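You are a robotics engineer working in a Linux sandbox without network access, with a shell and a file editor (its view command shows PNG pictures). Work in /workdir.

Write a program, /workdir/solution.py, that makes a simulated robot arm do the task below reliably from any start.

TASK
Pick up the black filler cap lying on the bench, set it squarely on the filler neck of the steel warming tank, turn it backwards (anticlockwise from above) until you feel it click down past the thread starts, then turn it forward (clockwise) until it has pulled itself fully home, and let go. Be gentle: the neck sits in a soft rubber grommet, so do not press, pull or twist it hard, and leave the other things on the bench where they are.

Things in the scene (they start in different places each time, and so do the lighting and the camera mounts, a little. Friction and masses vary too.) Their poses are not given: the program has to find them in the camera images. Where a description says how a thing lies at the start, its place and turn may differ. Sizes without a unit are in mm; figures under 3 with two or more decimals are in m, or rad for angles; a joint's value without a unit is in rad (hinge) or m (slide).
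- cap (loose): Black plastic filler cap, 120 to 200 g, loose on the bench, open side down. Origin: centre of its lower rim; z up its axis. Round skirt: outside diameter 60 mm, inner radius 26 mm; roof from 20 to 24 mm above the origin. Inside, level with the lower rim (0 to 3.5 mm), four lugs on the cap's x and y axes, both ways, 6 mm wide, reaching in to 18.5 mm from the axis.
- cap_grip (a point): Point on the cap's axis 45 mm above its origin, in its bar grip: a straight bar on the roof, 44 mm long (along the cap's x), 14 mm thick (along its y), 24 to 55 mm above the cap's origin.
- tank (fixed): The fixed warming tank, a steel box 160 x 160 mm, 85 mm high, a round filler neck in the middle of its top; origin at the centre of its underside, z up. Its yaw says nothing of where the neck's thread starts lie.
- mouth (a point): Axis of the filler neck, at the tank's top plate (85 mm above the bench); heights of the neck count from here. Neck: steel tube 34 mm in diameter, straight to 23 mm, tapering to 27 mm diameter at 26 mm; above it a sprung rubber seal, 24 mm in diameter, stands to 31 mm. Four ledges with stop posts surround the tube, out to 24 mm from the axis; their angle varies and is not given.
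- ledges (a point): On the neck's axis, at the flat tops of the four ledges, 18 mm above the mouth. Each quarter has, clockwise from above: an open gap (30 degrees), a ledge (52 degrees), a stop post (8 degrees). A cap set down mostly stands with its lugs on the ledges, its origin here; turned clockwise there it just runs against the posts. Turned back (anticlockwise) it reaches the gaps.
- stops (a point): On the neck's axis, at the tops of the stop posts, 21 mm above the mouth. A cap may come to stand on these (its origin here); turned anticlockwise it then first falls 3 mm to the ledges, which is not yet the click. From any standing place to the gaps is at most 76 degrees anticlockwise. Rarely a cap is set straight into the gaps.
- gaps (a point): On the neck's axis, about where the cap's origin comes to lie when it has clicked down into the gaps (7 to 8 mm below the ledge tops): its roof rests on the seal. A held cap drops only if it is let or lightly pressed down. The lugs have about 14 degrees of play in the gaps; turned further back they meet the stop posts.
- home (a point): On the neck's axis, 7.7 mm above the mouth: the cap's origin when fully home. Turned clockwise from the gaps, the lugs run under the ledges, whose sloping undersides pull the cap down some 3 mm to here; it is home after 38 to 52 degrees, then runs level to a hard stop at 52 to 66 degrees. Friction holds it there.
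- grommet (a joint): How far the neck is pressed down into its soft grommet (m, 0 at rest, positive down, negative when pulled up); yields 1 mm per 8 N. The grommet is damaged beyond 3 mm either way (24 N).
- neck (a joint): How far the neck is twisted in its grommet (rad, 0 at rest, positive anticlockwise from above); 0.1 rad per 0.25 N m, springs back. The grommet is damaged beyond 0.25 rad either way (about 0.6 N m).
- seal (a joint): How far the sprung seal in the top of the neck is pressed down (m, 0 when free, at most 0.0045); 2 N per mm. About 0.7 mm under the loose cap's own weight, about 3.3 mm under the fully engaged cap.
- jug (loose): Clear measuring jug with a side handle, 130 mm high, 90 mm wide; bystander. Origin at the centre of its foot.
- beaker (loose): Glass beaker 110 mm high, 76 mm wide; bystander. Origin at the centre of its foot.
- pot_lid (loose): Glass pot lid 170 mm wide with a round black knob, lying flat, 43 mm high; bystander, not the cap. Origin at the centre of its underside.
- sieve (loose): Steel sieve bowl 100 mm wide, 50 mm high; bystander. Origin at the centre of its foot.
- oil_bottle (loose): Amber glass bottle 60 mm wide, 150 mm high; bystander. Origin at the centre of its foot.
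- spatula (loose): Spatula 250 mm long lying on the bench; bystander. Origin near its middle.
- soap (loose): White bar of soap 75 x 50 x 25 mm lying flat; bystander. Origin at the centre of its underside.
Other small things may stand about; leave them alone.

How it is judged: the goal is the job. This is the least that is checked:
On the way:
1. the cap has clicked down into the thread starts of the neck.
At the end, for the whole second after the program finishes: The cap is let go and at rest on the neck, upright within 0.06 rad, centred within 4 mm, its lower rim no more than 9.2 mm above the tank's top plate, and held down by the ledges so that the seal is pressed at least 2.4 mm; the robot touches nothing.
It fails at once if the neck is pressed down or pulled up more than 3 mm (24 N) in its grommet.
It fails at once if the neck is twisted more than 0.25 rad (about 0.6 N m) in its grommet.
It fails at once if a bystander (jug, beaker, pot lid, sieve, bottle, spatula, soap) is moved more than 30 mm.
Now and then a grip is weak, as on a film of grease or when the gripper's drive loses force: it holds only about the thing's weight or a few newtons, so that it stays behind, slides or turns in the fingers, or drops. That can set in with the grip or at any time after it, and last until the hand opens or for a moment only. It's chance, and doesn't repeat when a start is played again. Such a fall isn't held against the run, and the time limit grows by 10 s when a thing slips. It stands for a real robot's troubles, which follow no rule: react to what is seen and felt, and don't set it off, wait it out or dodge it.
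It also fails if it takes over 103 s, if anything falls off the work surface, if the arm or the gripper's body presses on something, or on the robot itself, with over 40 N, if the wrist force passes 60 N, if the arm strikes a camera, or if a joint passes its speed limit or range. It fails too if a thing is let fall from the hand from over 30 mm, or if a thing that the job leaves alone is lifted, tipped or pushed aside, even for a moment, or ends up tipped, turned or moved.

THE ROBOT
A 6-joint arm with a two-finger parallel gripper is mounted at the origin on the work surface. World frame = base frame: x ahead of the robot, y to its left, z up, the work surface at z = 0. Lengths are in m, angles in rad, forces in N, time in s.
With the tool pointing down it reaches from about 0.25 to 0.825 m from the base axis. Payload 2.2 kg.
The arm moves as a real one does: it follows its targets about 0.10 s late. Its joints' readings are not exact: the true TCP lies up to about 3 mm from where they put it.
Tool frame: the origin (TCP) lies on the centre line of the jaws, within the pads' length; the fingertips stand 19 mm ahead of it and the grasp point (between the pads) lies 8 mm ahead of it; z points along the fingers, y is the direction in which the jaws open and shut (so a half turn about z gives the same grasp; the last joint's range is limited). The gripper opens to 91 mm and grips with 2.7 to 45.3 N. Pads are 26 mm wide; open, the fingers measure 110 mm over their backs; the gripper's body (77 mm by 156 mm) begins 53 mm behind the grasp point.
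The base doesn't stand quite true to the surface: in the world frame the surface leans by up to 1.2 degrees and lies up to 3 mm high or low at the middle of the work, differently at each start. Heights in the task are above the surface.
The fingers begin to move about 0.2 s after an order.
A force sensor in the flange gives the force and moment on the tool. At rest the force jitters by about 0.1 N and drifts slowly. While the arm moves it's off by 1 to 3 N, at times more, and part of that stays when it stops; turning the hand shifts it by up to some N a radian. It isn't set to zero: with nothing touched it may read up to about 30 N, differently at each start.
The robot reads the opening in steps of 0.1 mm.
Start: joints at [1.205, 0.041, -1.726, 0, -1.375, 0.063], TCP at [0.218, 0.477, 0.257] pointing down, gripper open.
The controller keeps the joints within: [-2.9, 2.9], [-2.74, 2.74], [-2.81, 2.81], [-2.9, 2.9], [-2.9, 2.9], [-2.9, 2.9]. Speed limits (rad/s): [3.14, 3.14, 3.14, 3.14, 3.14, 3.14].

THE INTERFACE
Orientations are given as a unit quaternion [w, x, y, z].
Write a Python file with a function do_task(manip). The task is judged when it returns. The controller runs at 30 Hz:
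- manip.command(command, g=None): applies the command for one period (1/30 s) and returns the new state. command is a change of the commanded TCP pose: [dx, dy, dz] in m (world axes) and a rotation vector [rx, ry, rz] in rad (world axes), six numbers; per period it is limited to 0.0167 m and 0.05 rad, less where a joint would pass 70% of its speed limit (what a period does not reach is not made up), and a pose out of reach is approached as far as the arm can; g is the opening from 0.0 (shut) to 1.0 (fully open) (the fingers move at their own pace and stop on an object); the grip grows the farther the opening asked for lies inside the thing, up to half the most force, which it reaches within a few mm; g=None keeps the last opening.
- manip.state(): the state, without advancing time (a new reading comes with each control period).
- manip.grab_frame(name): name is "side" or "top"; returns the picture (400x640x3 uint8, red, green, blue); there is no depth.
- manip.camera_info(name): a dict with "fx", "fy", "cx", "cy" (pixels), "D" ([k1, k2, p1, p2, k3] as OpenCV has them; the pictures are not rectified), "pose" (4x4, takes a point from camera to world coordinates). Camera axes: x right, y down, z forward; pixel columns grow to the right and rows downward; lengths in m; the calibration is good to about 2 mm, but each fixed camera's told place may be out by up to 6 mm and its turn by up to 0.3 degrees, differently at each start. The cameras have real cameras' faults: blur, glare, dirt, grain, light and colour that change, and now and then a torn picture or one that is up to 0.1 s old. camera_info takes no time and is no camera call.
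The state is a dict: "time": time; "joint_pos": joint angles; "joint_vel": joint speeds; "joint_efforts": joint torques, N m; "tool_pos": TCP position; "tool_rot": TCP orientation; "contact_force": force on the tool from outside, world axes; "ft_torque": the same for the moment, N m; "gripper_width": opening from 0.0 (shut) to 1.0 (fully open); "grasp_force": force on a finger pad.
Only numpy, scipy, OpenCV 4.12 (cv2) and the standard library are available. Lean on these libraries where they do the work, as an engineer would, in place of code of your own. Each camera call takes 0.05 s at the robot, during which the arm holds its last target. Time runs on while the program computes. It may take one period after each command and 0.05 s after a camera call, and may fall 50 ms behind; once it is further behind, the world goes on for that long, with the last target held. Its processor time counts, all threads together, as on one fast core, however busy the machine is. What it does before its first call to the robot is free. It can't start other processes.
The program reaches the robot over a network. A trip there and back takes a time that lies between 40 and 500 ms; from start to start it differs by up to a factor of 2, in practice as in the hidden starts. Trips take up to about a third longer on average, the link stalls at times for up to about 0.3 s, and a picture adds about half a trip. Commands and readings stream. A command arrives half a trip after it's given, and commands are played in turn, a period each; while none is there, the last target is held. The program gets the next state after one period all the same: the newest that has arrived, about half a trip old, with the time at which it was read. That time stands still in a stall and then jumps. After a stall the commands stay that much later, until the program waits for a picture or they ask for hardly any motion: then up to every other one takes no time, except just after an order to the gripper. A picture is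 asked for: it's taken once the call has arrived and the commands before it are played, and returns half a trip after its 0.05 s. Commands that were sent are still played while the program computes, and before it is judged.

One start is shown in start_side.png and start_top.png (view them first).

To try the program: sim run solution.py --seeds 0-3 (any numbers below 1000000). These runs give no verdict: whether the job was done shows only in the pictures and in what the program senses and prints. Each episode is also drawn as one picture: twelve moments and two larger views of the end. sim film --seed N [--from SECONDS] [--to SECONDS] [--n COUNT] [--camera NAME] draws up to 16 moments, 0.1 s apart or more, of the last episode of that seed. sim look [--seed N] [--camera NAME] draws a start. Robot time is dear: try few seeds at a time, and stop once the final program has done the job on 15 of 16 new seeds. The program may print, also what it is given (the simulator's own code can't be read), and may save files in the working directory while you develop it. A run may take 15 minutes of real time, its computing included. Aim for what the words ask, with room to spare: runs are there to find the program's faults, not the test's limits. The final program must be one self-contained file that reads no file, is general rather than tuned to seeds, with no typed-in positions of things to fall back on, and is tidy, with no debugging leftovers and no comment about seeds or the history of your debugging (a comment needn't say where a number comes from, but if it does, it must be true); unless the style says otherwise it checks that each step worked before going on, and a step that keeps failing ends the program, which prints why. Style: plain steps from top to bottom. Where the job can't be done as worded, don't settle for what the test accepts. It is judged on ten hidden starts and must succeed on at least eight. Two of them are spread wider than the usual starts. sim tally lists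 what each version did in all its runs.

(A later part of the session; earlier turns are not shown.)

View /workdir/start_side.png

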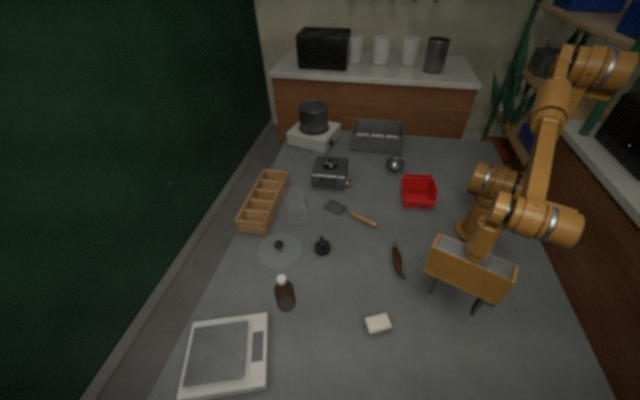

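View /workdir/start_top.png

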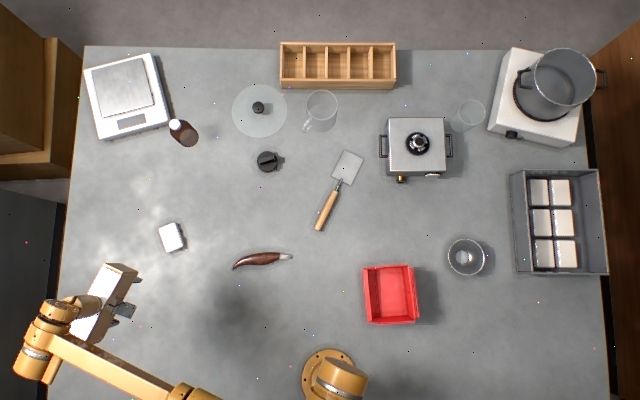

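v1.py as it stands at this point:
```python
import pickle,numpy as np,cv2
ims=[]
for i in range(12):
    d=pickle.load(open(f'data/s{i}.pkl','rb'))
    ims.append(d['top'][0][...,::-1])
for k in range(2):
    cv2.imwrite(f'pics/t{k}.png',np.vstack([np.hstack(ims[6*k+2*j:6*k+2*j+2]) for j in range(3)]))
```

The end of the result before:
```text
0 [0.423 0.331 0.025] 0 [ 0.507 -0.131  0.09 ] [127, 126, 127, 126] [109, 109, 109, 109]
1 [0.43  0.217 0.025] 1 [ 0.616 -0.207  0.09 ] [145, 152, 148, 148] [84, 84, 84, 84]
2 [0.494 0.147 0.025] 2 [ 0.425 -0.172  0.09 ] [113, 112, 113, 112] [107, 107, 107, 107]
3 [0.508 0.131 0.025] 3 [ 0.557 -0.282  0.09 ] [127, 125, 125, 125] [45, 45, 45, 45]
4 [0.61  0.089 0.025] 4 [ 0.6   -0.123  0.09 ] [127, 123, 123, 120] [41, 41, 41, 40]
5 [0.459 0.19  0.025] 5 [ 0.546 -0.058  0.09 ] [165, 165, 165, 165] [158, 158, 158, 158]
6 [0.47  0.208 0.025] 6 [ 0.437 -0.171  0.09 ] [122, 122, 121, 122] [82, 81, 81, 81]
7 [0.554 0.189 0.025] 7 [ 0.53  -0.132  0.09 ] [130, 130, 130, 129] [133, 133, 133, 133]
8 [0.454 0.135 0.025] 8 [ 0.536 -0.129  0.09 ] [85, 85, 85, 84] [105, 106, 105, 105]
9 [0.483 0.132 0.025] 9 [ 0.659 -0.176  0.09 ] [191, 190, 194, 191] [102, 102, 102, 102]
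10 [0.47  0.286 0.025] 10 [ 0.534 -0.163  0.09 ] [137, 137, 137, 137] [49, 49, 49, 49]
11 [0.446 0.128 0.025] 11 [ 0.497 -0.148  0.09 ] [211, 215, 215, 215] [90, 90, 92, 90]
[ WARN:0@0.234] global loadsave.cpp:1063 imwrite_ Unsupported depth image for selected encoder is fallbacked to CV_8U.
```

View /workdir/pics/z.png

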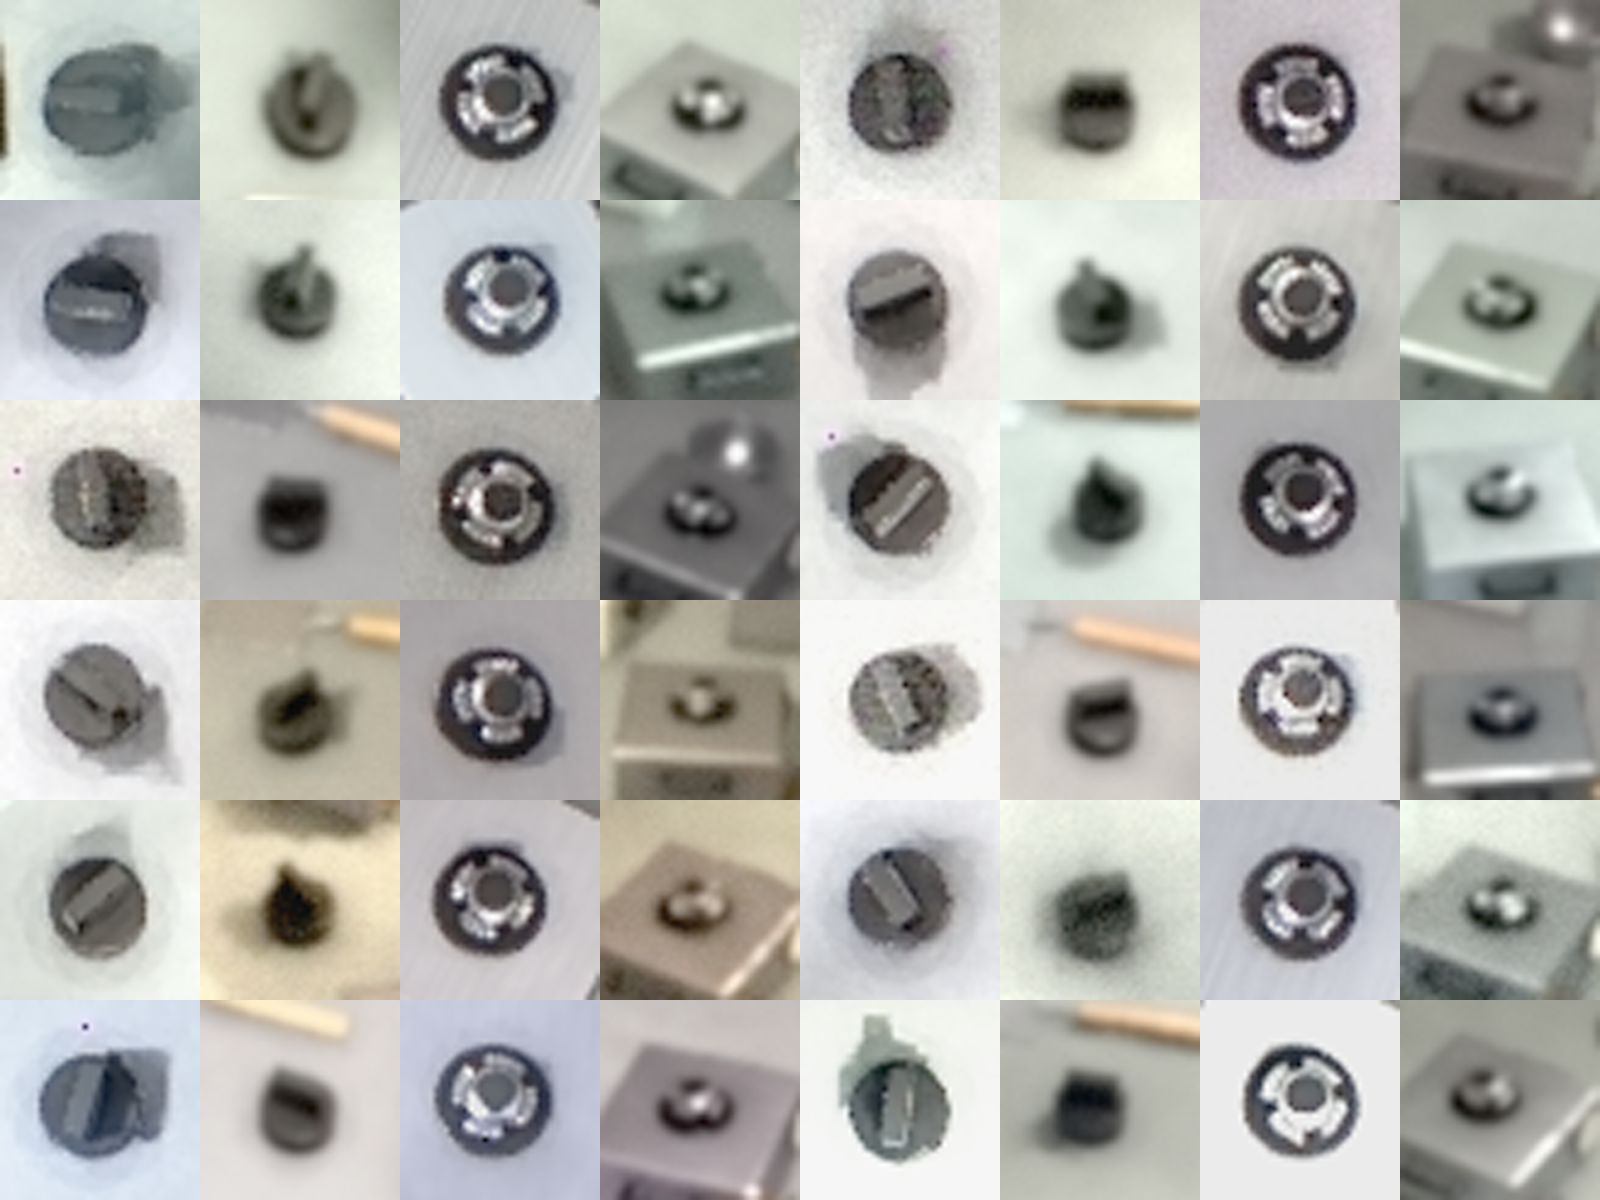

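```bash
cd /workdir; cat > vision.py <<'E'
"""Put the filler cap on the tank's neck: find both, pick, feel for the neck, click, screw home."""
import cv2
import numpy as np
from scipy.optimize import least_squares, minimize
from scipy.spatial.transform import Rotation

DEG = np.pi / 180
DT = 1 / 30
UP = np.array([0.0, 0.0, 1.0])

# The cap; heights above its lower rim.
CAP_RADIUS, ROOF_TOP, BAR_TOP = 0.030, 0.024, 0.055
BAR_LENGTH, BAR_WIDTH = 0.044, 0.014
# The neck; heights above the tank's top plate.
TANK_HEIGHT = 0.085
GROMMET_RADIUS, LEDGE_RADIUS, TUBE_RADIUS, SEAL_RADIUS = 0.033, 0.024, 0.017, 0.012
SEAL_TOP, TUBE_TOP, POST_TOP, LEDGE_TOP, GAP_LEVEL, HOME_LEVEL = 0.031, 0.026, 0.021, 0.018, 0.011, 0.0077
# The gripper.
FULL_OPENING, FINGERTIP = 0.091, 0.019


class StepFailed(Exception):
    """A step's check did not pass."""


def heading(angle):
    return np.array([np.cos(angle), np.sin(angle), 0.0])


def wrap(angle, period):
    return (angle + period / 2) % period - period / 2


# ---------------------------------------------------------------- seeing

class View:
    """A denoised grey picture from one camera, with that camera's geometry."""

    def __init__(self, manip, name, blur):
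        info = manip.camera_info(name)
        self.K = np.array([[info["fx"], 0, info["cx"]], [0, info["fy"], info["cy"]], [0, 0, 1]])
        self.D = np.array(info["D"], float)
        self.pose = np.array(info["pose"], float)
        self.blur = blur
        colour = np.median([manip.grab_frame(name) for _ in range(3)], axis=0)
        self.grey = np.sqrt(colour.mean(axis=2)).astype(np.float32)

    def project(self, points):
        local = (np.reshape(points, (-1, 3)) - self.pose[:3, 3]) @ self.pose[:3, :3]
        return cv2.projectPoints(local, np.zeros(3), np.zeros(3), self.K, self.D)[0][:, 0]

    def candidates(self, height, profile, count):
        """Reachable places on a level plane that look most like a round brightness profile."""
        step = 0.003
        x, y = np.meshgrid(np.arange(0.0, 0.9, step), np.arange(-0.75, 0.75, step), indexing="ij")
        pixels = self.project(np.dstack([x, y, np.full_like(x, height)])).reshape(*x.shape, 2)
        plan = cv2.remap(self.grey, pixels.astype(np.float32), None, cv2.INTER_LINEAR,
                         borderMode=cv2.BORDER_REPLICATE)
        radii, levels = zip(*profile)
        half = int(radii[-1] / step)
        radius = np.hypot(*np.mgrid[-half:half + 1, -half:half + 1]) * step
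        template = np.interp(radius, radii, levels).astype(np.float32)
        score = np.pad(cv2.matchTemplate(plan, template, cv2.TM_CCOEFF_NORMED), half)
        score[(np.hypot(x, y) < 0.23) | (np.hypot(x, y) > 0.83)] = -1
        places = []
        for _ in range(count):
            best = np.unravel_index(score.argmax(), score.shape)
            places.append((x[best], y[best]))
            score[np.hypot(x - x[best], y - y[best]) < 0.04] = -1
        return places


class Patch:
    """A cut-out of a view, to be compared with a model made of evenly shaded convex parts."""
    FINE = 4

    def __init__(self, view, centre, radius):
        self.view = view
        pixel, edge = view.project([centre, centre + radius * view.pose[:3, 0]])
        half = int(np.linalg.norm(edge - pixel)) + 1
        self.size = 2 * half + 1
        self.corner = np.round(pixel) - half
        rows, columns = np.mgrid[-half:half + 1, -half:half + 1] / half
        self.inside = np.hypot(rows, columns) <= 1
        cut = cv2.getRectSubPix(view.grey, (self.size, self.size), tuple(np.round(pixel)))
        self.values = cut[self.inside].astype(float)
        self.background = [np.ones(self.inside.sum()), rows[self.inside], columns[self.inside]]

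    def compare(self, parts):
        """The share of the variance that the model leaves unexplained, and each part's shade."""
        pixels = (self.view.project(np.vstack(parts)) - self.corner + 0.5) * self.FINE - 0.5
        outlines = np.split(np.round(pixels * 16).astype(np.int32), np.cumsum([len(p) for p in parts])[:-1])
        labels = np.zeros((self.size * self.FINE,) * 2, np.uint8)
        for label, outline in enumerate(outlines, 1):
            cv2.fillConvexPoly(labels, cv2.convexHull(outline), label, shift=4)
        columns = []
        for label in range(1, len(parts) + 1):
            mask = cv2.resize(np.float32(labels == label), (self.size,) * 2, interpolation=cv2.INTER_AREA)
            columns.append(cv2.GaussianBlur(mask, (0, 0), self.view.blur)[self.inside])
        basis = np.array(columns + self.background)
        shades = np.linalg.solve(basis @ basis.T + 1e-3 * np.eye(len(basis)), basis @ self.values)
        return (np.var(self.values - shades @ basis) + 1e-4) / (np.var(self.values) + 1e-4), shades[:len(parts)]


def ring(radius, height, start=0.0, end=2 * np.pi, count=25):
    angles = np.linspace(start, end, count)
    return np.column_stack([radius * np.cos(angles), radius * np.sin(angles), np.full(count, height)])


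def cap_model(origin, yaw, eye):
    """Skirt, roof, the two sides of the bar that face the eye, and the bar's top."""
    along, across = heading(yaw) * BAR_LENGTH / 2, heading(yaw + np.pi / 2) * BAR_WIDTH / 2
    along, across = (np.copysign(1, v @ (eye - origin)) * v for v in (along, across))
    roof = ring(CAP_RADIUS, ROOF_TOP)
    parts = [np.vstack([ring(CAP_RADIUS, 0), roof]), roof,
             [along + s * across + z * UP for s in (-1, 1) for z in (ROOF_TOP, BAR_TOP)],
             [s * along + across + z * UP for s in (-1, 1) for z in (ROOF_TOP, BAR_TOP)],
             [s * along + t * across + BAR_TOP * UP for s in (-1, 1) for t in (-1, 1)]]
    return [origin + np.array(part) for part in parts]


def neck_model(origin, yaw, eye):
    """Grommet, four ledges, tube and seal; yaw is the direction of the middle of a gap."""
    ledges = [np.vstack([ring(LEDGE_RADIUS, LEDGE_TOP, a + 15 * DEG, a + 75 * DEG, 6), LEDGE_TOP * UP])
              for a in yaw + np.arange(4) * np.pi / 2]
    parts = [ring(GROMMET_RADIUS, 0.001), *ledges,
             np.vstack([ring(TUBE_RADIUS, LEDGE_TOP), ring(TUBE_RADIUS, TUBE_TOP - 0.003)]),
             np.vstack([ring(SEAL_RADIUS, TUBE_TOP), ring(SEAL_RADIUS, SEAL_TOP)])]
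    return [origin + part for part in parts]


def fit_model(views, model, origin, yaws, radius):
    """Fit one yaw to all views and, as their calibrations differ, a place to each of them.

    Returns the places, the yaw and, per view, what Patch.compare says of the result.
    """
    patches = [Patch(view, origin + 0.02 * UP, radius) for view in views]

    def compare(patch, place, yaw):
        return patch.compare(model(place, yaw, patch.view.pose[:3, 3]))

    def refine(patch, place, yaw):
        shift = minimize(lambda d: compare(patch, place + [*d, 0], yaw)[0], [0, 0], method="Nelder-Mead",
                         options={"initial_simplex": [[0, 0], [0.003, 0], [0, 0.003]], "xatol": 3e-4,
                                  "fatol": 1, "maxfev": 40}).x
        return place + [*shift, 0]

    places, yaw = [origin] * len(views), yaws[0]
    for _ in range(3):
        places = [refine(patch, place, yaw) for patch, place in zip(patches, places)]
        yaw = min(yaws, key=lambda a: sum(np.log(compare(*pair, a)[0]) for pair in zip(patches, places)))
    return places, yaw, [compare(*pair, yaw) for pair in zip(patches, places)]
E
cat > tv.py <<'E'
from vision import *
import pickle,time,sys,v2
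class M:
    def __init__(s,i): s.d=pickle.load(open(f'data/s{i}.pkl','rb')); s.k=0
    def camera_info(s,n): return s.d['info'][n]
    def grab_frame(s,n): s.k+=1; return s.d[n][s.k%3]
if __name__=='__main__':
  for i in range(12):
    m=M(i);t=time.time();top=View(m,'top',.5);side=View(m,'side',1.1)
    print('seed',i)
    for c in top.candidates(.095,[(0,0),(.009,0),(.014,.9),(.021,.7),(.026,0),(.031,0),(.036,1),(.055,1)],3):
        pl,yaw,r=fit_model([top],neck_model,np.r_[c,.085],np.arange(0,90,3)*DEG,.048)
        print('  neck',pl[0].round(4),round(yaw/DEG),round(r[0][0],3),r[0][1].round(1))
    for c in top.candidates(.02,[(0,0),(.027,0),(.034,1),(.045,1)],4):
        pl,yaw,r=fit_model([top,side],cap_model,np.r_[c,0],np.arange(0,180,6)*DEG,.05)
        print('  cap',pl[0].round(4),((pl[1]-pl[0])*1e3).round(1),round(yaw/DEG),[round(float(x[0]),3) for x in r],r[0][1].round(1),r[1][1].round(1))
    print(time.time()-t)
E
python3 tv.py
```

```text
seed 0
  neck [ 0.5055 -0.1298  0.085 ] 69 0.1 [-8.8  0.2  0.2 -3.1  1.4 -1.5 -6.4]
  neck [0.4169 0.3155 0.085 ] 87 0.13 [-1.7 -2.3 -1.7 -1.8 -2.5 -2.  -1.9]
  neck [0.7149 0.1882 0.085 ] 48 0.104 [-0.9 -0.1 -0.9 -2.2  0.6 -5.9 -6.1]
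  cap [0.4221 0.3345 0.    ] [-6.5 -5.2  0. ] 96 [0.172, 0.044] [-1.6 -1.8 -1.9 -1.9 -1.8] [-4.7 -3.5 -4.9 -9.7 -2.7]
  cap [0.7327 0.1941 0.    ] [-9.   9.8  0. ] 0 [0.378, 0.148] [ 0.1 -2.1  0.5 -5.1 -5.2] [-0.6 -0.5  3.4 -3.7 -4.4]
  cap [0.3216 0.1755 0.    ] [-6.  19.1  0. ] 108 [0.462, 0.095] [-2.5 -1.9 -4.6 -3.5 -3.1] [-2.5 -1.5 -4.3 -3.8 -3.9]
  cap [0.2675 0.5653 0.    ] [45.3  0.1  0. ] 138 [0.575, 0.156] [-0.2 -3.  -4.4 -4.2 -4.1] [0.1 0.1 0.  0.2 0.2]
0.6461975574493408
seed 1
  neck [ 0.6161 -0.2083  0.085 ] 3 0.086 [-8.2  0.3 -0.1 -1.6 -3.7 -1.8 -6.8]
  neck [0.4239 0.2086 0.085 ] 69 0.166 [-3.6 -3.9 -4.4 -6.6 -5.5 -4.7 -4.2]
  neck [0.6282 0.404  0.085 ] 0 0.429 [-3.6  4.2 -4.4 -3.1 -5.1 -3.2 -3.6]
  cap [0.4277 0.2199 0.    ] [ 4.6 -9.9  0. ] 78 [0.12, 0.03] [-3.4 -4.8 -4.1 -0.7 -3.5] [-4.  -4.  -5.7 -1.  -3. ]
  cap [0.7428 0.3689 0.    ] [-5.7 26.1  0. ] 18 [0.364, 0.544] [-0.1 -0.5 -0.5 -0.8 -0.6] [ 0.7  0.4 -0.2 -0.2 -0.4]
  cap [0.5089 0.2942 0.    ] [-12.7  11.7   0. ] 156 [0.353, 0.496] [ 0.  -0.3 -0.7 -0.5 -0.4] [-0.3 -0.3 -0.2 -0.4 -0.1]
  cap [0.7308 0.2252 0.    ] [-9.5  3.9  0. ] 18 [0.499, 0.137] [ 0.  -2.5 -4.4  1.9 -3. ] [-0.1 -0.3 21.9 -3.3 -2.6]
0.6182594299316406
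seed 2
  neck [ 0.4217 -0.169   0.085 ] 12 0.15 [-8.2 -0.1 -0.3 -2.3  0.3  0.5 -6.3]
  neck [0.4837 0.138  0.085 ] 54 0.202 [-3.9 -4.6 -7.1 -7.2 -5.2 -5.9 -5.5]
  neck [0.6554 0.3819 0.085 ] 36 0.396 [-5.1 -6.5 -4.8 -5.  -9.  -4.8 -5.1]
  cap [0.4951 0.1474 0.    ] [2.1 8.  0. ] 12 [0.161, 0.019] [ -3.1  -5.4  -6.2 -11.4  -3.9] [-4.3 -5.1  4.1 -6.5 -3.3]
  cap [0.6407 0.2948 0.    ] [-7.6 20.9  0. ] 72 [0.332, 0.491] [-0.1 -0.6 -0.3 -1.6 -1.3] [ 1.3  0.4 -0.2 -0.1 -0.2]
  cap [0.74   0.2068 0.    ] [-2.5 11.4  0. ] 0 [0.421, 0.124] [-0.2 -2.1  0.9 -5.2 -4.7] [-0.5 -0.6  1.1 -3.8 -3.5]
  cap [0.6735 0.3997 0.    ] [ 0.1 -7.2  0. ] 90 [0.386, 0.213] [-5.9 -5.5 -4.4 -4.  -4.7] [-4.2 -3.2 -2.6 -2.6 -2.6]
0.6157879829406738
seed 3
  neck [ 0.5547 -0.2788  0.085 ] 48 0.129 [-8.5  0.1 -0.2 -1.7  1.  -0.9 -5.8]
  neck [0.4982 0.1254 0.085 ] 3 0.169 [-4.  -5.6 -4.6 -7.  -4.7 -5.4 -5.1]
  neck [0.679  0.3824 0.085 ] 30 0.414 [-4.1 -4.7 -3.3 -3.6 -6.1 -3.1 -3.3]
  cap [0.5118 0.1341 0.    ] [0.  4.3 0. ] 66 [0.151, 0.065] [-4.9 -4.6 -5.6 -7.4 -4.4] [-4.2 -3.7 -5.8 -8.2 -1.9]
  cap [0.614  0.3152 0.    ] [16.5 32.8  0. ] 54 [0.244, 0.129] [-0.1 -0.4 -0.3 -1.5 -1.1] [-0.1 -0.8 -0.2 -0.7 -0. ]
  cap [ 0.267  -0.1893  0.    ] [-3.7 12.2  0. ] 114 [0.444, 0.154] [-2.  -2.4 -0.5 -4.4 -2.8] [-1.7 -1.2 -2.4 -3.1 -1.9]
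  cap [0.7207 0.2181 0.    ] [4.6 2.6 0. ] 0 [0.354, 0.123] [-1.4 -1.6 -0.5 -6.2 -4.9] [-0.3 -1.5  1.6 -4.3 -0.8]
0.6117596626281738
seed 4
  neck [ 0.5993 -0.1177  0.085 ] 24 0.096 [-9.4 -0.2 -1.1 -1.3 -4.  -2.3 -7.4]
  neck [0.5923 0.0869 0.085 ] 48 0.14 [-3.8 -5.8 -6.5 -6.  -7.5 -6.1 -5. ]
  neck [0.6862 0.3803 0.085 ] 0 0.494 [-3.3  7.5 -4.4 -2.1 -5.7 -2.9 -3. ]
  cap [0.6079 0.0894 0.    ] [ 1.4 16.4  0. ] 138 [0.057, 0.048] [-3.7 -5.8 -2.5 -6.6 -4.3] [-0.6 -5.  -3.  -7.4 -5.5]
  cap [0.7309 0.2121 0.    ] [ 2.4 18.7  0. ] 72 [0.368, 0.14] [-0.2 -1.5  1.5 -4.7 -4.5] [ 0.1 -0.5 -0.1 -3.2 -3.4]
  cap [0.5817 0.3859 0.    ] [ 15.7 -12.7   0. ] 60 [0.563, 0.813] [-0.1 -0.2 -0.2 -0.4 -0.3] [-0.2  0.  -0.1  0.   0.2]
  cap [ 0.6184 -0.1244  0.    ] [ 0.1 -8.5  0. ] 174 [0.445, 0.38] [-11.8  -5.1   1.7  -7.3  -5.2] [ 0.8  1.6 -7.2 -0.  -6.7]
0.600031852722168
seed 5
  neck [ 0.5467 -0.0544  0.085 ] 21 0.116 [-7.5 -0.3  0.2 -1.5 -2.3 -0.8 -5.1]
  neck [0.449  0.1828 0.085 ] 84 0.167 [-4.4 -4.3 -5.7 -7.5 -4.9 -6.1 -5.5]
  neck [0.7052 0.3782 0.085 ] 39 0.437 [-3.8 -4.9 -3.2 -3.6 -5.5 -3.2 -3.2]
  cap [0.4579 0.1947 0.    ] [0.2 1.6 0. ] 162 [0.186, 0.014] [-4.6 -5.4 -4.3 -8.  -3.9] [-5.5 -5.3 -3.5 -8.2 -4. ]
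  cap [0.7665 0.3002 0.    ] [-12.8  47.2   0. ] 18 [0.308, 0.099] [ 0.3 -0.6 -0.8 -1.9 -1.4] [ -8.6  -4.3 -11.   -4.6   1.3]
  cap [0.7058 0.2109 0.    ] [-1.5 10.5  0. ] 156 [0.435, 0.127] [-0.  -2.   0.7 -4.4 -4.5] [-0.4 -0.4  1.7 -4.6 -5. ]
  cap [0.2706 0.245  0.    ] [-6.6  7.6  0. ] 12 [0.37, 0.343] [-0.4 -0.6  1.3 -0.8 -0.8] [-1.1 -1.1 -0.8 -1.1 -0.7]
0.5978045463562012
seed 6
  neck [ 0.4361 -0.17    0.085 ] 51 0.097 [-9.9  0.  -0.4 -0.5 -3.3 -1.4 -7.9]
  neck [0.4631 0.1999 0.085 ] 12 0.157 [-4.  -6.4 -5.5 -7.2 -7.3 -6.3 -5.1]
  neck [0.6476 0.4032 0.085 ] 3 0.511 [-3.3  6.5 -4.9 -2.4 -4.8 -2.7 -3. ]
  cap [0.4678 0.2092 0.    ] [4.8 2.3 0. ] 12 [0.073, 0.023] [-2.7 -6.  -3.3 -7.5 -4.3] [-4.6 -3.8  4.6 -7.9 -2.3]
  cap [0.7506 0.1928 0.    ] [-12.1   9.1   0. ] 162 [0.351, 0.18] [-0.2 -1.5 -6.8 -4.5 -3.7] [ 0.  -0.7  1.  -3.3 -3.1]
  cap [0.1712 0.6968 0.    ] [-1.   8.3  0. ] 78 [0.446, 0.765] [-2.1 -3.  -4.9 -6.7 -4.5] [0.1 0.  0.2 0.2 0.1]
  cap [0.6582 0.4143 0.    ] [ 5.5 -5.7  0. ] 144 [0.516, 0.274] [ -4.   -3.6 -13.   -2.5  -3.1] [-2.7 -2.  -1.5 -1.7 -1.9]
0.6067092418670654
seed 7
  neck [ 0.5275 -0.1306  0.085 ] 0 0.109 [-9.7  0.6  0.4 -1.8  1.3 -1.7 -6.4]
  neck [0.5362 0.18   0.085 ] 0 0.192 [-4.2 -4.8 -7.9 -7.5 -5.8 -7.5 -6.8]
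  neck [0.6888 0.3987 0.085 ] 84 0.411 [-4.  -6.7 -2.3 -6.   4.1 -4.1 -5. ]
  cap [0.5541 0.191  0.    ] [2.1 1.  0. ] 120 [0.095, 0.054] [ -4.9  -6.2   0.  -11.2  -4.1] [-4.9 -5.2 -7.8 -4.8 -4.5]
  cap [0.5771 0.397  0.    ] [ 2.5 19.6  0. ] 0 [0.216, 0.085] [ 0.  -0.5 -0.5 -1.1 -1.1] [ 0.5 -0.4 -0.1 -0.9 -0.7]
  cap [0.7084 0.2242 0.    ] [5.2 4.6 0. ] 156 [0.348, 0.184] [-1.7 -1.8 -0.6 -5.  -3.8] [-1.1 -0.9 -0.7 -4.8 -4.2]
  cap [0.7057 0.4142 0.    ] [  1.  -16.7   0. ] 144 [0.472, 0.174] [-4.  -3.9 -8.2 -3.  -5.4] [-3.3 -2.9 -1.2 -2.5 -3. ]
0.6098871231079102
seed 8
  neck [ 0.5361 -0.1288  0.085 ] 81 0.103 [-9.5  0.8  0.7  0.1 -2.9 -0.7 -7.4]
  neck [0.4507 0.1388 0.085 ] 6 0.237 [-3.5 -3.5 -6.  -4.8 -6.  -5.1 -6.5]
  neck [0.6836 0.375  0.085 ] 0 0.49 [-3.2  6.1 -3.8 -2.4 -4.7 -2.5 -2.9]
  cap [0.4527 0.1369 0.    ] [-4.7 -3.1  0. ] 138 [0.132, 0.056] [ -2.9  -5.8 -10.3  -0.4  -4. ] [-4.9 -5.6 -4.8 -7.8 -4.5]
  cap [0.7442 0.1976 0.    ] [17.3 -6.3  0. ] 174 [0.387, 0.344] [-0.4 -1.5  0.2 -5.3 -4.2] [ -1.   -0.6 -10.4  -1.8  -1.1]
  cap [0.2909 0.2367 0.    ] [-37.7  12.3   0. ] 168 [0.408, 0.087] [-0.2 -0.2  0.6 -0.3 -0.3] [-0.1 -0.6  0.7 -0.3 -0.2]
  cap [ 0.2641 -0.2027  0.    ] [16.2 20.8  0. ] 24 [0.441, 0.236] [-1.9 -2.7 -7.2 -4.8 -3.5] [-4.3 -3.7  1.9 -3.  -1.4]
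0.6312811374664307
seed 9
  neck [ 0.6588 -0.1746  0.085 ] 39 0.097 [-7.7 -0.1 -0.1 -2.3 -1.2 -0.7 -6.3]
  neck [0.4754 0.1248 0.085 ] 75 0.175 [-4.3 -5.5 -8.3 -7.9 -5.1 -6.2 -5.4]
  neck [0.7007 0.3853 0.085 ] 39 0.416 [-4.2 -4.8 -3.5 -4.3 -6.8 -3.7 -3.5]
  cap [0.4829 0.1327 0.    ] [-3.5 11.7  0. ] 18 [0.131, 0.039] [ -3.2  -6.1  -7.1 -22.2  -3.8] [-5.1 -3.8 -3.5 -6.2 -1.9]
  cap [0.7208 0.4027 0.    ] [  3.3 -12.9   0. ] 0 [0.394, 0.342] [-5.5 -4.4 -3.5 -3.6 -3.8] [-2.5 -3.1 -2.8 -3.1 -3.6]
  cap [0.756 0.222 0.   ] [-24.   27.9   0. ] 0 [0.558, 0.174] [ 0.1 -2.3 -6.1 -1.3 -2.7] [-0.9 -0.6  2.9 -3.8 -3.4]
  cap [0.3163 0.2023 0.    ] [ 2.7 11.6  0. ] 108 [0.646, 0.2] [-4.  -1.9 -3.9 -3.9 -2.3] [-2.2 -1.4 -3.2 -3.7 -3.5]
0.596343994140625
seed 10
  neck [ 0.5317 -0.1638  0.085 ] 87 0.11 [-8.7 -0.2 -0.8 -3.1  0.8 -1.9 -7.1]
  neck [0.4657 0.2718 0.085 ] 60 0.131 [-3.7 -6.2 -6.9 -6.1 -6.5 -5.5 -4.4]
  neck [0.6656 0.3949 0.085 ] 3 0.428 [-4.2  4.8 -5.6 -3.2 -6.5 -3.7 -4.2]
  cap [0.4723 0.2869 0.    ] [-1.1  5.7  0. ] 36 [0.079, 0.041] [-3.  -5.5 -8.8 -4.5 -3.8] [-2.3 -2.9 -3.1 -4.7 -2.6]
  cap [0.7599 0.2316 0.    ] [-16.3  20.    0. ] 0 [0.401, 0.136] [ 0.  -2.4 -6.2 -4.8 -3.2] [-0.1 -0.4  1.9 -1.9 -2.1]
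  cap [0.6768 0.4079 0.    ] [-3.5  0.6  0. ] 90 [0.41, 0.285] [-5.2 -4.4 -4.  -3.2 -3.3] [-2.  -1.4 -1.2 -1.3 -0.9]
  cap [ 0.1399 -0.4257  0.    ] [ 14.1 -23.6   0. ] 174 [0.583, 0.227] [ 0.1 -0.2 -0.5 -0.3 -0.2] [-0.1 -0.1 -2.2 -0.2 -0.2]
0.5957820415496826
seed 11
  neck [ 0.4957 -0.149   0.085 ] 15 0.104 [-5.5 -0.4  0.5  0.1 -1.6 -0.6 -4.6]
  neck [0.4362 0.1266 0.085 ] 6 0.206 [-2.4 -3.9 -3.5 -3.2 -4.1 -3.7 -3.4]
  neck [0.678  0.3822 0.085 ] 81 0.411 [-1.4 -3.7 -0.7 -3.6  0.6 -2.4 -0.3]
  cap [0.442  0.1296 0.    ] [15.1  2.2  0. ] 6 [0.162, 0.035] [-2.9 -3.4 -0.9 -1.4 -3.1] [-4.6 -4.6 31.7 -6.3 -3. ]
  cap [0.2307 0.4019 0.    ] [20.6  2.1  0. ] 12 [0.572, 0.093] [-0.3 -0.3  0.3 -0.4 -0.4] [-0.5 -0.6 -0.9 -0.8 -0.5]
  cap [0.206  0.1036 0.    ] [-13.6  -9.3   0. ] 12 [0.143, 0.315] [-0.6 -0.7  0.5 -1.3 -1.1] [-1.6 -1.8 -0.1 -2.1 -1.9]
  cap [ 0.3032 -0.5408  0.    ] [ 12.5 -25.6   0. ] 168 [0.559, 0.109] [-0.7 -2.1 -2.9 -1.9 -1.2] [ -3.   -2.2 -18.2  -2.2  -3.8]
0.6043965816497803
```

```bash
cd /workdir; cat vision.py > exp1.py; cat >> exp1.py <<'E'

import pickle
def down(yaw): return Rotation.from_euler('z',yaw)*Rotation.from_euler('x',np.pi)
class Arm:
    def __init__(s,m):
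        s.m=m; s.s=m.state(); s.p=np.array(s.s['tool_pos']); s.R=Rotation.from_quat(s.s['tool_rot'],scalar_first=True); s.log=[]; s.tag=''
    def step(s,d=np.zeros(3),r=np.zeros(3),g=None):
        s.s=s.m.command(np.r_[d,r],g); s.p=s.p+d; s.R=Rotation.from_rotvec(r)*s.R
        s.log.append((s.tag,s.p.copy(),s.R.as_quat(),s.s))
    def move(s,p,yaw=None,v=.25):
        d=np.array(p)-s.p; r=(down(yaw)*s.R.inv()).as_rotvec() if yaw is not None else np.zeros(3)
        n=int(max(np.linalg.norm(d)/v,np.linalg.norm(r)/.9,.4)/DT)
        for f in np.diff(.5-.5*np.cos(np.linspace(0,np.pi,n+1))): s.step(d*f,r*f)
    def wait(s,t,g=None):
        for i in range(int(t/DT)): s.step(g=g)
    def touch(s,u,v,F,dist):
        s.wait(.6); f0=s.s['contact_force'].copy()
        for i in range(int(dist/v/DT)):
            s.step(u*v*DT)
            if -(s.s['contact_force']-f0)@u>F: break
        p=s.s['tool_pos'].copy(); s.wait(.6); print(s.tag,p,s.p,s.s['tool_pos'],s.s['contact_force']-f0)
        return p
def do_task(manip):
    top=View(manip,'top',.5);side=View(manip,'side',1.1)
    c=top.candidates(.095,[(0,0),(.009,0),(.014,.9),(.021,.7),(.026,0),(.031,0),(.036,1),(.055,1)],1)[0]
    (neck,),gy,r=fit_model([top],neck_model,np.r_[c,.085],np.arange(0,90,3)*DEG,.048)
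    c=top.candidates(.02,[(0,0),(.027,0),(.034,1),(.045,1)],1)[0]
    pl,yaw,r=fit_model([top,side],cap_model,np.r_[c,0],np.arange(0,180,6)*DEG,.05)
    cap=pl[0]; a=Arm(manip); print(cap,yaw,neck,gy)
    try:
        a.tag='go';a.step(g=.45);a.move(cap+UP*.2,yaw);a.move(cap+UP*.06)
        a.tag='roof';p=a.touch(-UP,.006,4,.035)
        a.tag='grip';a.move(p+UP*.003);a.wait(.3);a.wait(1.5,0)
        a.tag='lift';a.move(a.p+UP*.16);a.wait(1)
        a.tag='spin';a.move(a.p,yaw-1);a.wait(1);a.move(a.p,np.pi/2);a.wait(1)
        a.tag='carry';a.move(np.r_[neck[:2]+[-.07,0],a.p[2]]);a.move(np.r_[a.p[:2],p[2]+.085+.018])
        a.tag='plate';q=a.touch(-UP,.005,4,.03)
        a.tag='up';a.move(q+UP*.008)
        a.tag='sx';q=a.touch(np.array([1.,0,0]),.005,4,.03)
        a.tag='up';a.move(q-[.01,0,0]);a.move(a.p+UP*.04);a.move(np.r_[q[0]+.054,neck[1]+.07,a.p[2]]);a.move(a.p-UP*.04)
        a.tag='sy';q=a.touch(np.array([0,-1.,0]),.005,4,.03)
        a.tag='up';a.move(q+[0,.01,0]);a.wait(.5)
    finally: pickle.dump(a.log,open('/workdir/data/log.pkl','wb'))
E
sim run exp1.py --seeds 1 --film
cat > plot.py <<'E'
import pickle,sys,numpy as np,cv2
from scipy.spatial.transform import Rotation as Ro
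L=pickle.load(open(sys.argv[1],'rb'))
if isinstance(L,dict): L=L['log']
t0,t1=(float(sys.argv[2]),float(sys.argv[3])) if len(sys.argv)>2 else (0,999)
L=[l for l in L if t0<=l[3]['time']<=t1]
g=lambda k:np.array([l[3][k] for l in L]); t=g('time'); P=np.array([l[1] for l in L])
X=Ro.from_quat(g('tool_rot'),scalar_first=True).as_matrix()
yaw=np.degrees(np.unwrap(np.arctan2(X[:,1,0],X[:,0,0])))
pos=g('tool_pos')*1e3
ch=[('F',g('contact_force')-g('contact_force')[0]),('T',g('ft_torque')-g('ft_torque')[0]),('cmd-pos mm',np.clip(P*1e3-pos,-4,4)),('z',pos[:,2:]),('xy',pos[:,:2]-pos[-1,:2]),('yaw',yaw[:,None]),('w,gf',np.c_[g('gripper_width')*91,g('grasp_force')])]
H=[260,200,150,170,130,100,120];W=1600;out=[]
for (n,v),h in zip(ch,H):
    im=np.full((h,W,3),255,np.uint8);lo,hi=v.min()-1e-6,v.max()+1e-6
    x=60+(t-t[0])/(t[-1]-t[0])*(W-70)
    for s in np.arange(np.ceil(t[0]),t[-1],1 if t[-1]-t[0]<40 else 2):
        xx=int(np.interp(s,t,x));cv2.line(im,(xx,0),(xx,h),(230,230,230));cv2.putText(im,'%d'%s,(xx,h-2),0,.35,(0,0,0))
    for q in np.linspace(lo,hi,5):
        yy=int(h-14-(q-lo)/(hi-lo)*(h-24));cv2.line(im,(60,yy),(W,yy),(225,225,225));cv2.putText(im,'%.4g'%q,(0,yy+3),0,.38,(0,0,0))
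    for k in range(v.shape[1]):
        cv2.polylines(im,[np.c_[x,h-14-(v[:,k]-lo)/(hi-lo)*(h-24)].astype(np.int32)],False,[(0,0,255),(0,150,0),(255,0,0)][k],1,cv2.LINE_AA)
    cv2.putText(im,n,(65,25),0,.5,(0,0,0))
    if n=='F':
        for i in range(1,len(L)):
            if L[i][0]!=L[i-1][0]: cv2.putText(im,L[i][0],(int(x[i]),10+10*(i%3)),0,.38,(120,0,120))
    out.append(im)
cv2.imwrite('pics/plot.png',np.vstack(out))
E
python3 plot.py data/log.pkl
```

View /workdir/pics/plot.png

```text
seed 1: ran (41.05 s, 0.31 s of it while the program computed)
  peaks (forces smoothed over 0.04 s; joint_speed as a share of its limit): {'wrist_N': 18.31, 'joint_speed': 0.45}
  printed:
    [0.42748352 0.22000525 0.        ] 1.361356816555577 [ 0.61612958 -0.20834647  0.085     ] 0.05235987755982989
    roof [0.42771285 0.22033331 0.04465096] [0.42748352 0.22000525 0.0418    ] [0.4279593  0.22044868 0.04452011] [-4.23017547 -2.33820709 17.50937355]
    plate [ 0.54643236 -0.20788914  0.13086252] [ 0.54612958 -0.20834647  0.12798429] [ 0.54687859 -0.20801758  0.13075031] [-2.33781386  2.37928033 10.92040282]
    sx [ 0.57111132 -0.20757687  0.1393723 ] [ 0.57376569 -0.20788914  0.13886252] [ 0.57167646 -0.2075522   0.13874812] [-8.06910447  0.61909762  2.42435381]
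    sy [ 0.62543474 -0.15946528  0.14016989] [ 0.62511132 -0.16251313  0.1393723 ] [ 0.62560914 -0.15983712  0.14017533] [0.98372191 6.85086421 0.42332285]
seed 1 drawn, picture: /workdir/pics/film_13_1.png
1 run
```

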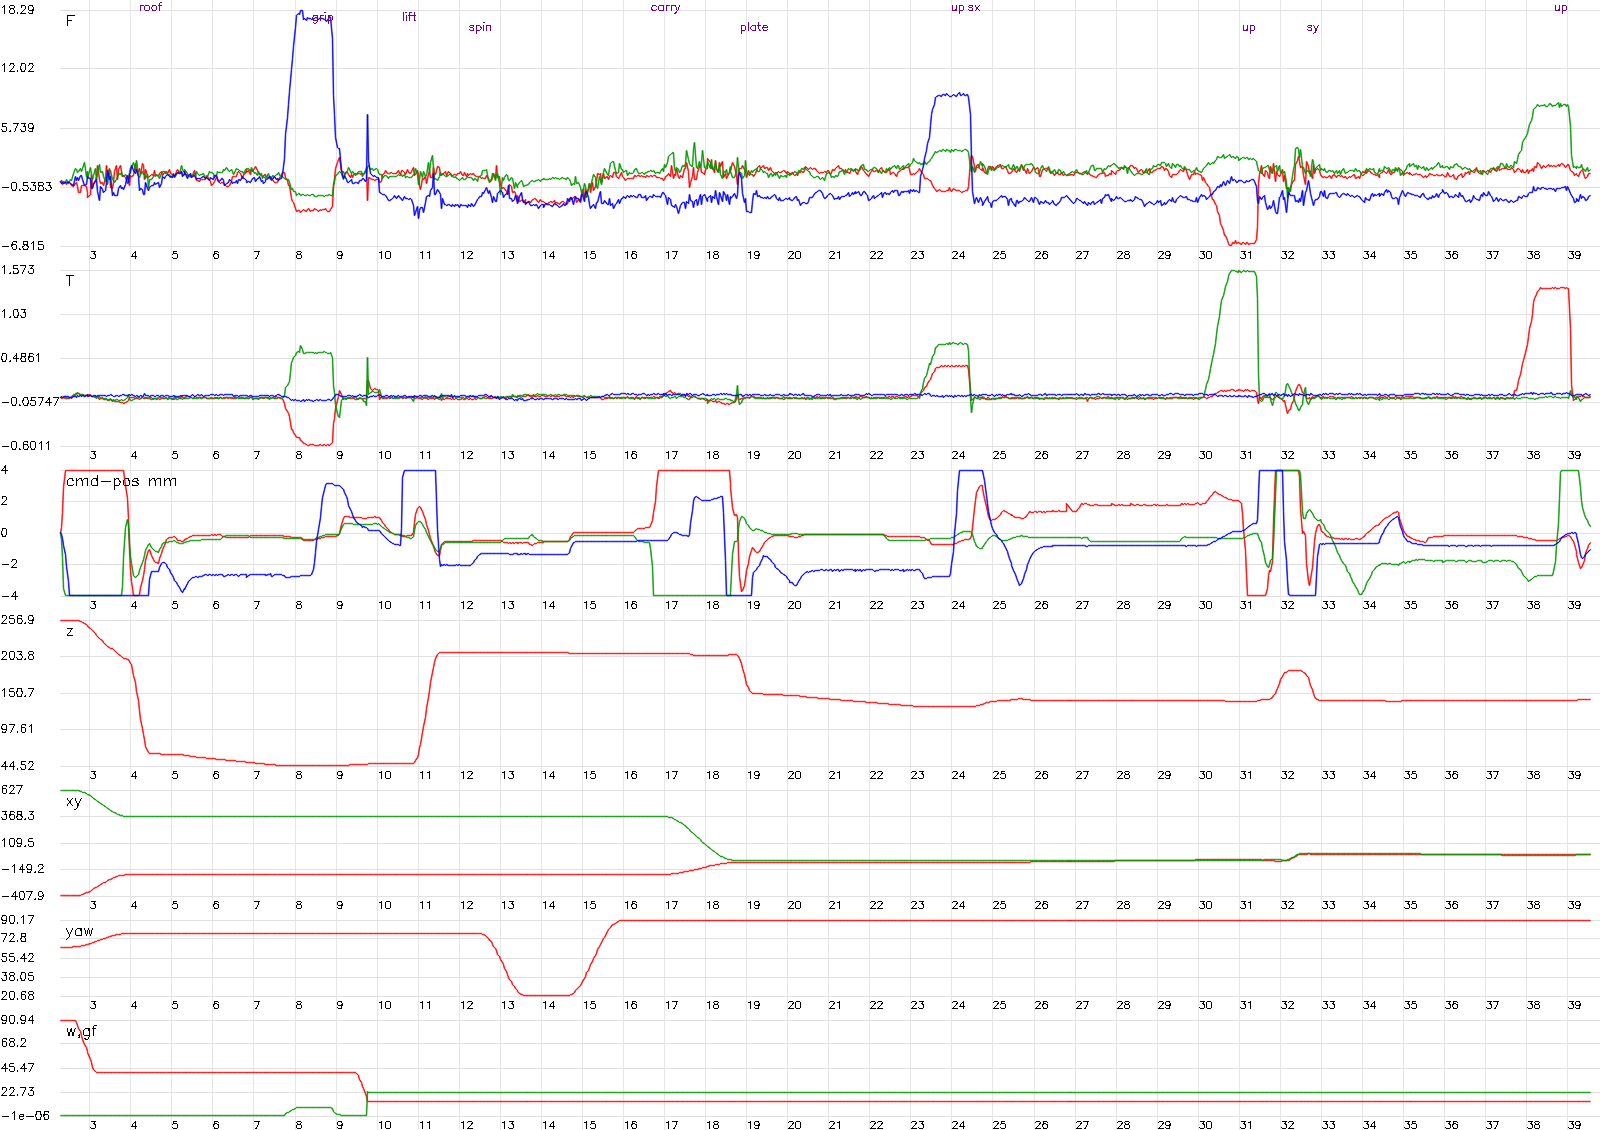

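View /workdir/pics/film_13_1.png

```bash
cd /workdir; cat > an.py <<'E'
import pickle,numpy as np
np.set_printoptions(precision=3,suppress=True,linewidth=200)
L=pickle.load(open('data/log.pkl','rb'))
g=lambda k:np.array([l[3][k] for l in L]); t=g('time');F=g('contact_force');T=g('ft_torque');P=np.array([l[1] for l in L]);p=g('tool_pos')
for a,b in[(5.5,7.5),(9.9,10.5),(11.8,12.4),(13.8,14.5),(16.1,16.8),(20,23),(23.8,24.2),(26,29.8),(30.9,31.2),(34,37.5),(38.4,38.9)]:
    m=(t>a)&(t<b);print(a,F[m].mean(0),F[m].std(0),T[m].mean(0),T[m].std(0))
for a,b in[(23,23.8),(29.9,30.9),(37.5,38.4)]:
  for i in np.where((t>a)&(t<b))[0][::2]: print(round(t[i],2),P[i]*1e3,p[i]*1e3,F[i],T[i])
E
python3 an.py
```

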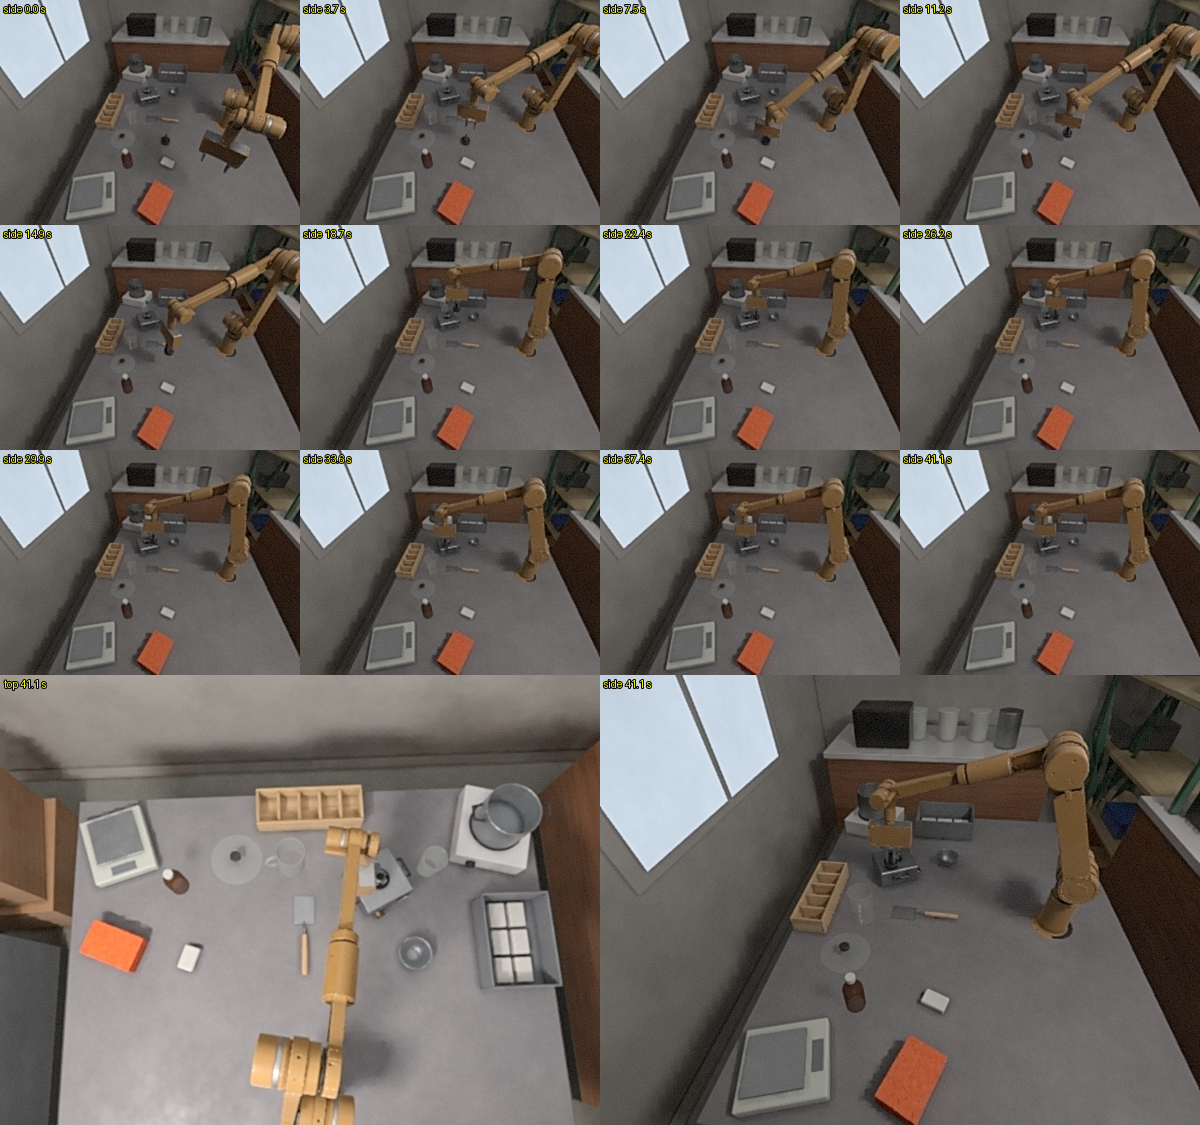

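```text
5.5 [ 1.269 -5.639 -2.401] [0.505 0.328 0.234] [-0.066  0.016 -0.064] [0.006 0.007 0.007]
9.9 [ 1.435 -5.819 -3.747] [0.38  0.318 0.92 ] [-0.041  0.04  -0.071] [0.045 0.037 0.005]
11.8 [ 1.598 -6.179 -5.159] [0.131 0.138 0.11 ] [-0.078  0.027 -0.074] [0.005 0.008 0.006]
13.8 [-1.334 -6.299 -5.159] [0.166 0.116 0.139] [-0.042  0.055 -0.104] [0.005 0.005 0.005]
16.1 [ 1.36  -5.546 -4.218] [0.128 0.165 0.149] [-0.061  0.012 -0.049] [0.007 0.006 0.006]
20 [ 1.948 -5.438 -4.113] [0.265 0.415 0.375] [-0.061  0.013 -0.058] [0.009 0.006 0.007]
23.8 [-0.096 -3.229  6.582] [0.118 0.094 0.124] [ 0.329  0.686 -0.07 ] [0.008 0.006 0.006]
26 [ 1.85  -5.253 -4.642] [0.326 0.384 0.3  ] [-0.069  0.015 -0.054] [0.008 0.006 0.007]
30.9 [-5.705 -4.045 -2.606] [0.111 0.113 0.097] [ 0.028  1.579 -0.075] [0.007 0.007 0.004]
34 [ 1.714 -5.175 -4.203] [0.285 0.307 0.325] [-0.062  0.012 -0.053] [0.008 0.007 0.007]
38.4 [ 2.515  1.59  -3.385] [0.13  0.134 0.084] [ 1.292  0.026 -0.042] [0.004 0.005 0.006]
23.04 [ 546.13  -208.346  129.484] [ 546.372 -207.858  131.825] [ 1.534 -4.458 -3.713] [-0.037  0.015 -0.048]
23.1 [ 546.13  -208.346  129.151] [ 546.367 -207.852  131.523] [ 1.573 -4.331 -3.622] [-0.039  0.012 -0.034]
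23.18 [ 546.13  -208.346  128.818] [ 546.369 -207.862  131.153] [ 1.955 -4.619 -3.766] [-0.046  0.017 -0.049]
23.24 [ 546.13  -208.346  128.484] [ 546.396 -207.87   130.915] [ 1.974 -4.748 -2.048] [-0.015  0.083 -0.05 ]
23.31 [ 546.13  -208.346  128.151] [ 546.425 -207.883  130.887] [ 1.564 -4.826 -0.941] [ 0.031  0.212 -0.053]
23.38 [ 546.13  -208.346  127.984] [ 546.53  -207.911  130.844] [ 1.195 -4.753  0.731] [ 0.083  0.296 -0.051]
23.44 [ 546.13  -208.346  127.984] [ 546.631 -207.953  130.796] [ 0.911 -4.353  2.063] [ 0.157  0.437 -0.043]
23.51 [ 546.13  -208.346  127.984] [ 546.832 -208.021  130.779] [ 0.775 -4.056  4.506] [ 0.197  0.474 -0.072]
23.57 [ 546.13  -208.346  127.984] [ 546.859 -208.007  130.756] [ 0.044 -3.562  5.612] [ 0.262  0.569 -0.063]
23.63 [ 546.13  -208.346  127.984] [ 546.871 -208.013  130.751] [-0.203 -3.407  6.391] [ 0.306  0.645 -0.067]
23.71 [ 546.13  -208.346  127.984] [ 546.878 -208.019  130.753] [ 0.03  -3.254  6.535] [ 0.31   0.679 -0.073]
23.78 [ 546.13  -208.346  127.984] [ 546.872 -208.013  130.747] [-0.179 -3.105  6.682] [ 0.326  0.681 -0.067]
29.91 [ 571.266 -207.889  138.863] [ 569.451 -207.627  139.681] [ 1.853 -5.409 -4.742] [-0.072  0.024 -0.054]
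29.97 [ 571.599 -207.889  138.863] [ 569.746 -207.627  139.688] [ 1.722 -5.049 -4.31 ] [-0.065  0.011 -0.055]
30.04 [ 571.932 -207.889  138.863] [ 570.11  -207.625  139.672] [ 1.56  -5.469 -4.294] [-0.061  0.003 -0.042]
30.1 [ 572.266 -207.889  138.863] [ 570.407 -207.62   139.68 ] [ 0.95  -5.333 -4.215] [-0.057  0.02  -0.044]
30.18 [ 572.599 -207.889  138.863] [ 570.695 -207.617  139.668] [ 0.736 -4.934 -4.221] [-0.058  0.123 -0.046]
30.24 [ 572.932 -207.889  138.863] [ 570.815 -207.593  139.591] [ 0.334 -4.473 -4.349] [-0.06   0.249 -0.062]
30.3 [ 573.266 -207.889  138.863] [ 570.923 -207.587  139.518] [-0.35  -4.695 -4.009] [-0.046  0.38  -0.053]
30.37 [ 573.599 -207.889  138.863] [ 571.031 -207.582  139.424] [-1.043 -4.615 -3.65 ] [-0.022  0.558 -0.049]
30.44 [ 573.766 -207.889  138.863] [ 571.166 -207.574  139.323] [-1.748 -4.179 -3.377] [-0.01   0.795 -0.061]
30.51 [ 573.766 -207.889  138.863] [ 571.293 -207.566  139.236] [-2.817 -4.017 -3.286] [ 0.014  1.027 -0.061]
30.58 [ 573.766 -207.889  138.863] [ 571.41  -207.551  139.151] [-3.809 -4.02  -3.148] [ 0.031  1.221 -0.067]
30.64 [ 573.766 -207.889  138.863] [ 571.5   -207.548  139.073] [-4.874 -4.08  -2.821] [ 0.032  1.331 -0.068]
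30.71 [ 573.766 -207.889  138.863] [ 571.575 -207.536  138.944] [-5.446 -3.844 -2.457] [ 0.032  1.458 -0.078]
30.77 [ 573.766 -207.889  138.863] [ 571.641 -207.538  138.867] [-6.028 -3.674 -2.825] [ 0.033  1.557 -0.065]
30.84 [ 573.766 -207.889  138.863] [ 571.676 -207.549  138.789] [-5.625 -3.829 -2.506] [ 0.034  1.597 -0.074]
37.54 [ 625.111 -160.013  139.372] [ 625.27  -158.238  140.193] [ 2.163 -4.943 -4.74 ] [-0.065  0.01  -0.056]
37.61 [ 625.111 -160.346  139.372] [ 625.268 -158.573  140.192] [ 2.151 -4.807 -4.594] [-0.071  0.02  -0.056]
37.67 [ 625.111 -160.68   139.372] [ 625.269 -158.865  140.193] [ 2.09  -5.041 -4.796] [-0.049  0.018 -0.051]
37.74 [ 625.111 -161.013  139.372] [ 625.296 -158.991  140.178] [ 2.053 -4.605 -4.635] [ 0.023  0.017 -0.061]
37.81 [ 625.111 -161.346  139.372] [ 625.323 -159.117  140.169] [ 2.181 -3.703 -4.23 ] [ 0.156  0.01  -0.063]
37.88 [ 625.111 -161.68   139.372] [ 625.351 -159.222  140.167] [ 1.754 -3.184 -4.445] [ 0.289  0.019 -0.052]
37.92 [ 625.111 -162.013  139.372] [ 625.378 -159.292  140.175] [ 1.825 -2.212 -4.131] [ 0.397  0.019 -0.047]
38.01 [ 625.111 -162.346  139.372] [ 625.413 -159.419  140.168] [ 2.134 -1.415 -4.174] [ 0.602  0.027 -0.038]
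38.08 [ 625.111 -162.513  139.372] [ 625.456 -159.524  140.176] [ 1.958 -0.429 -3.777] [ 0.797  0.004 -0.036]
38.13 [ 625.111 -162.513  139.372] [ 625.496 -159.62   140.182] [ 2.265  0.433 -3.769] [ 0.965  0.006 -0.047]
38.2 [ 625.111 -162.513  139.372] [ 625.534 -159.723  140.179] [ 2.386  1.278 -3.529] [ 1.16   0.003 -0.037]
38.28 [ 625.111 -162.513  139.372] [ 625.575 -159.793  140.184] [ 2.864  1.691 -3.279] [ 1.254  0.005 -0.046]
38.34 [ 625.111 -162.513  139.372] [ 625.6   -159.832  140.179] [ 2.413  1.543 -3.435] [ 1.296  0.025 -0.045]
```

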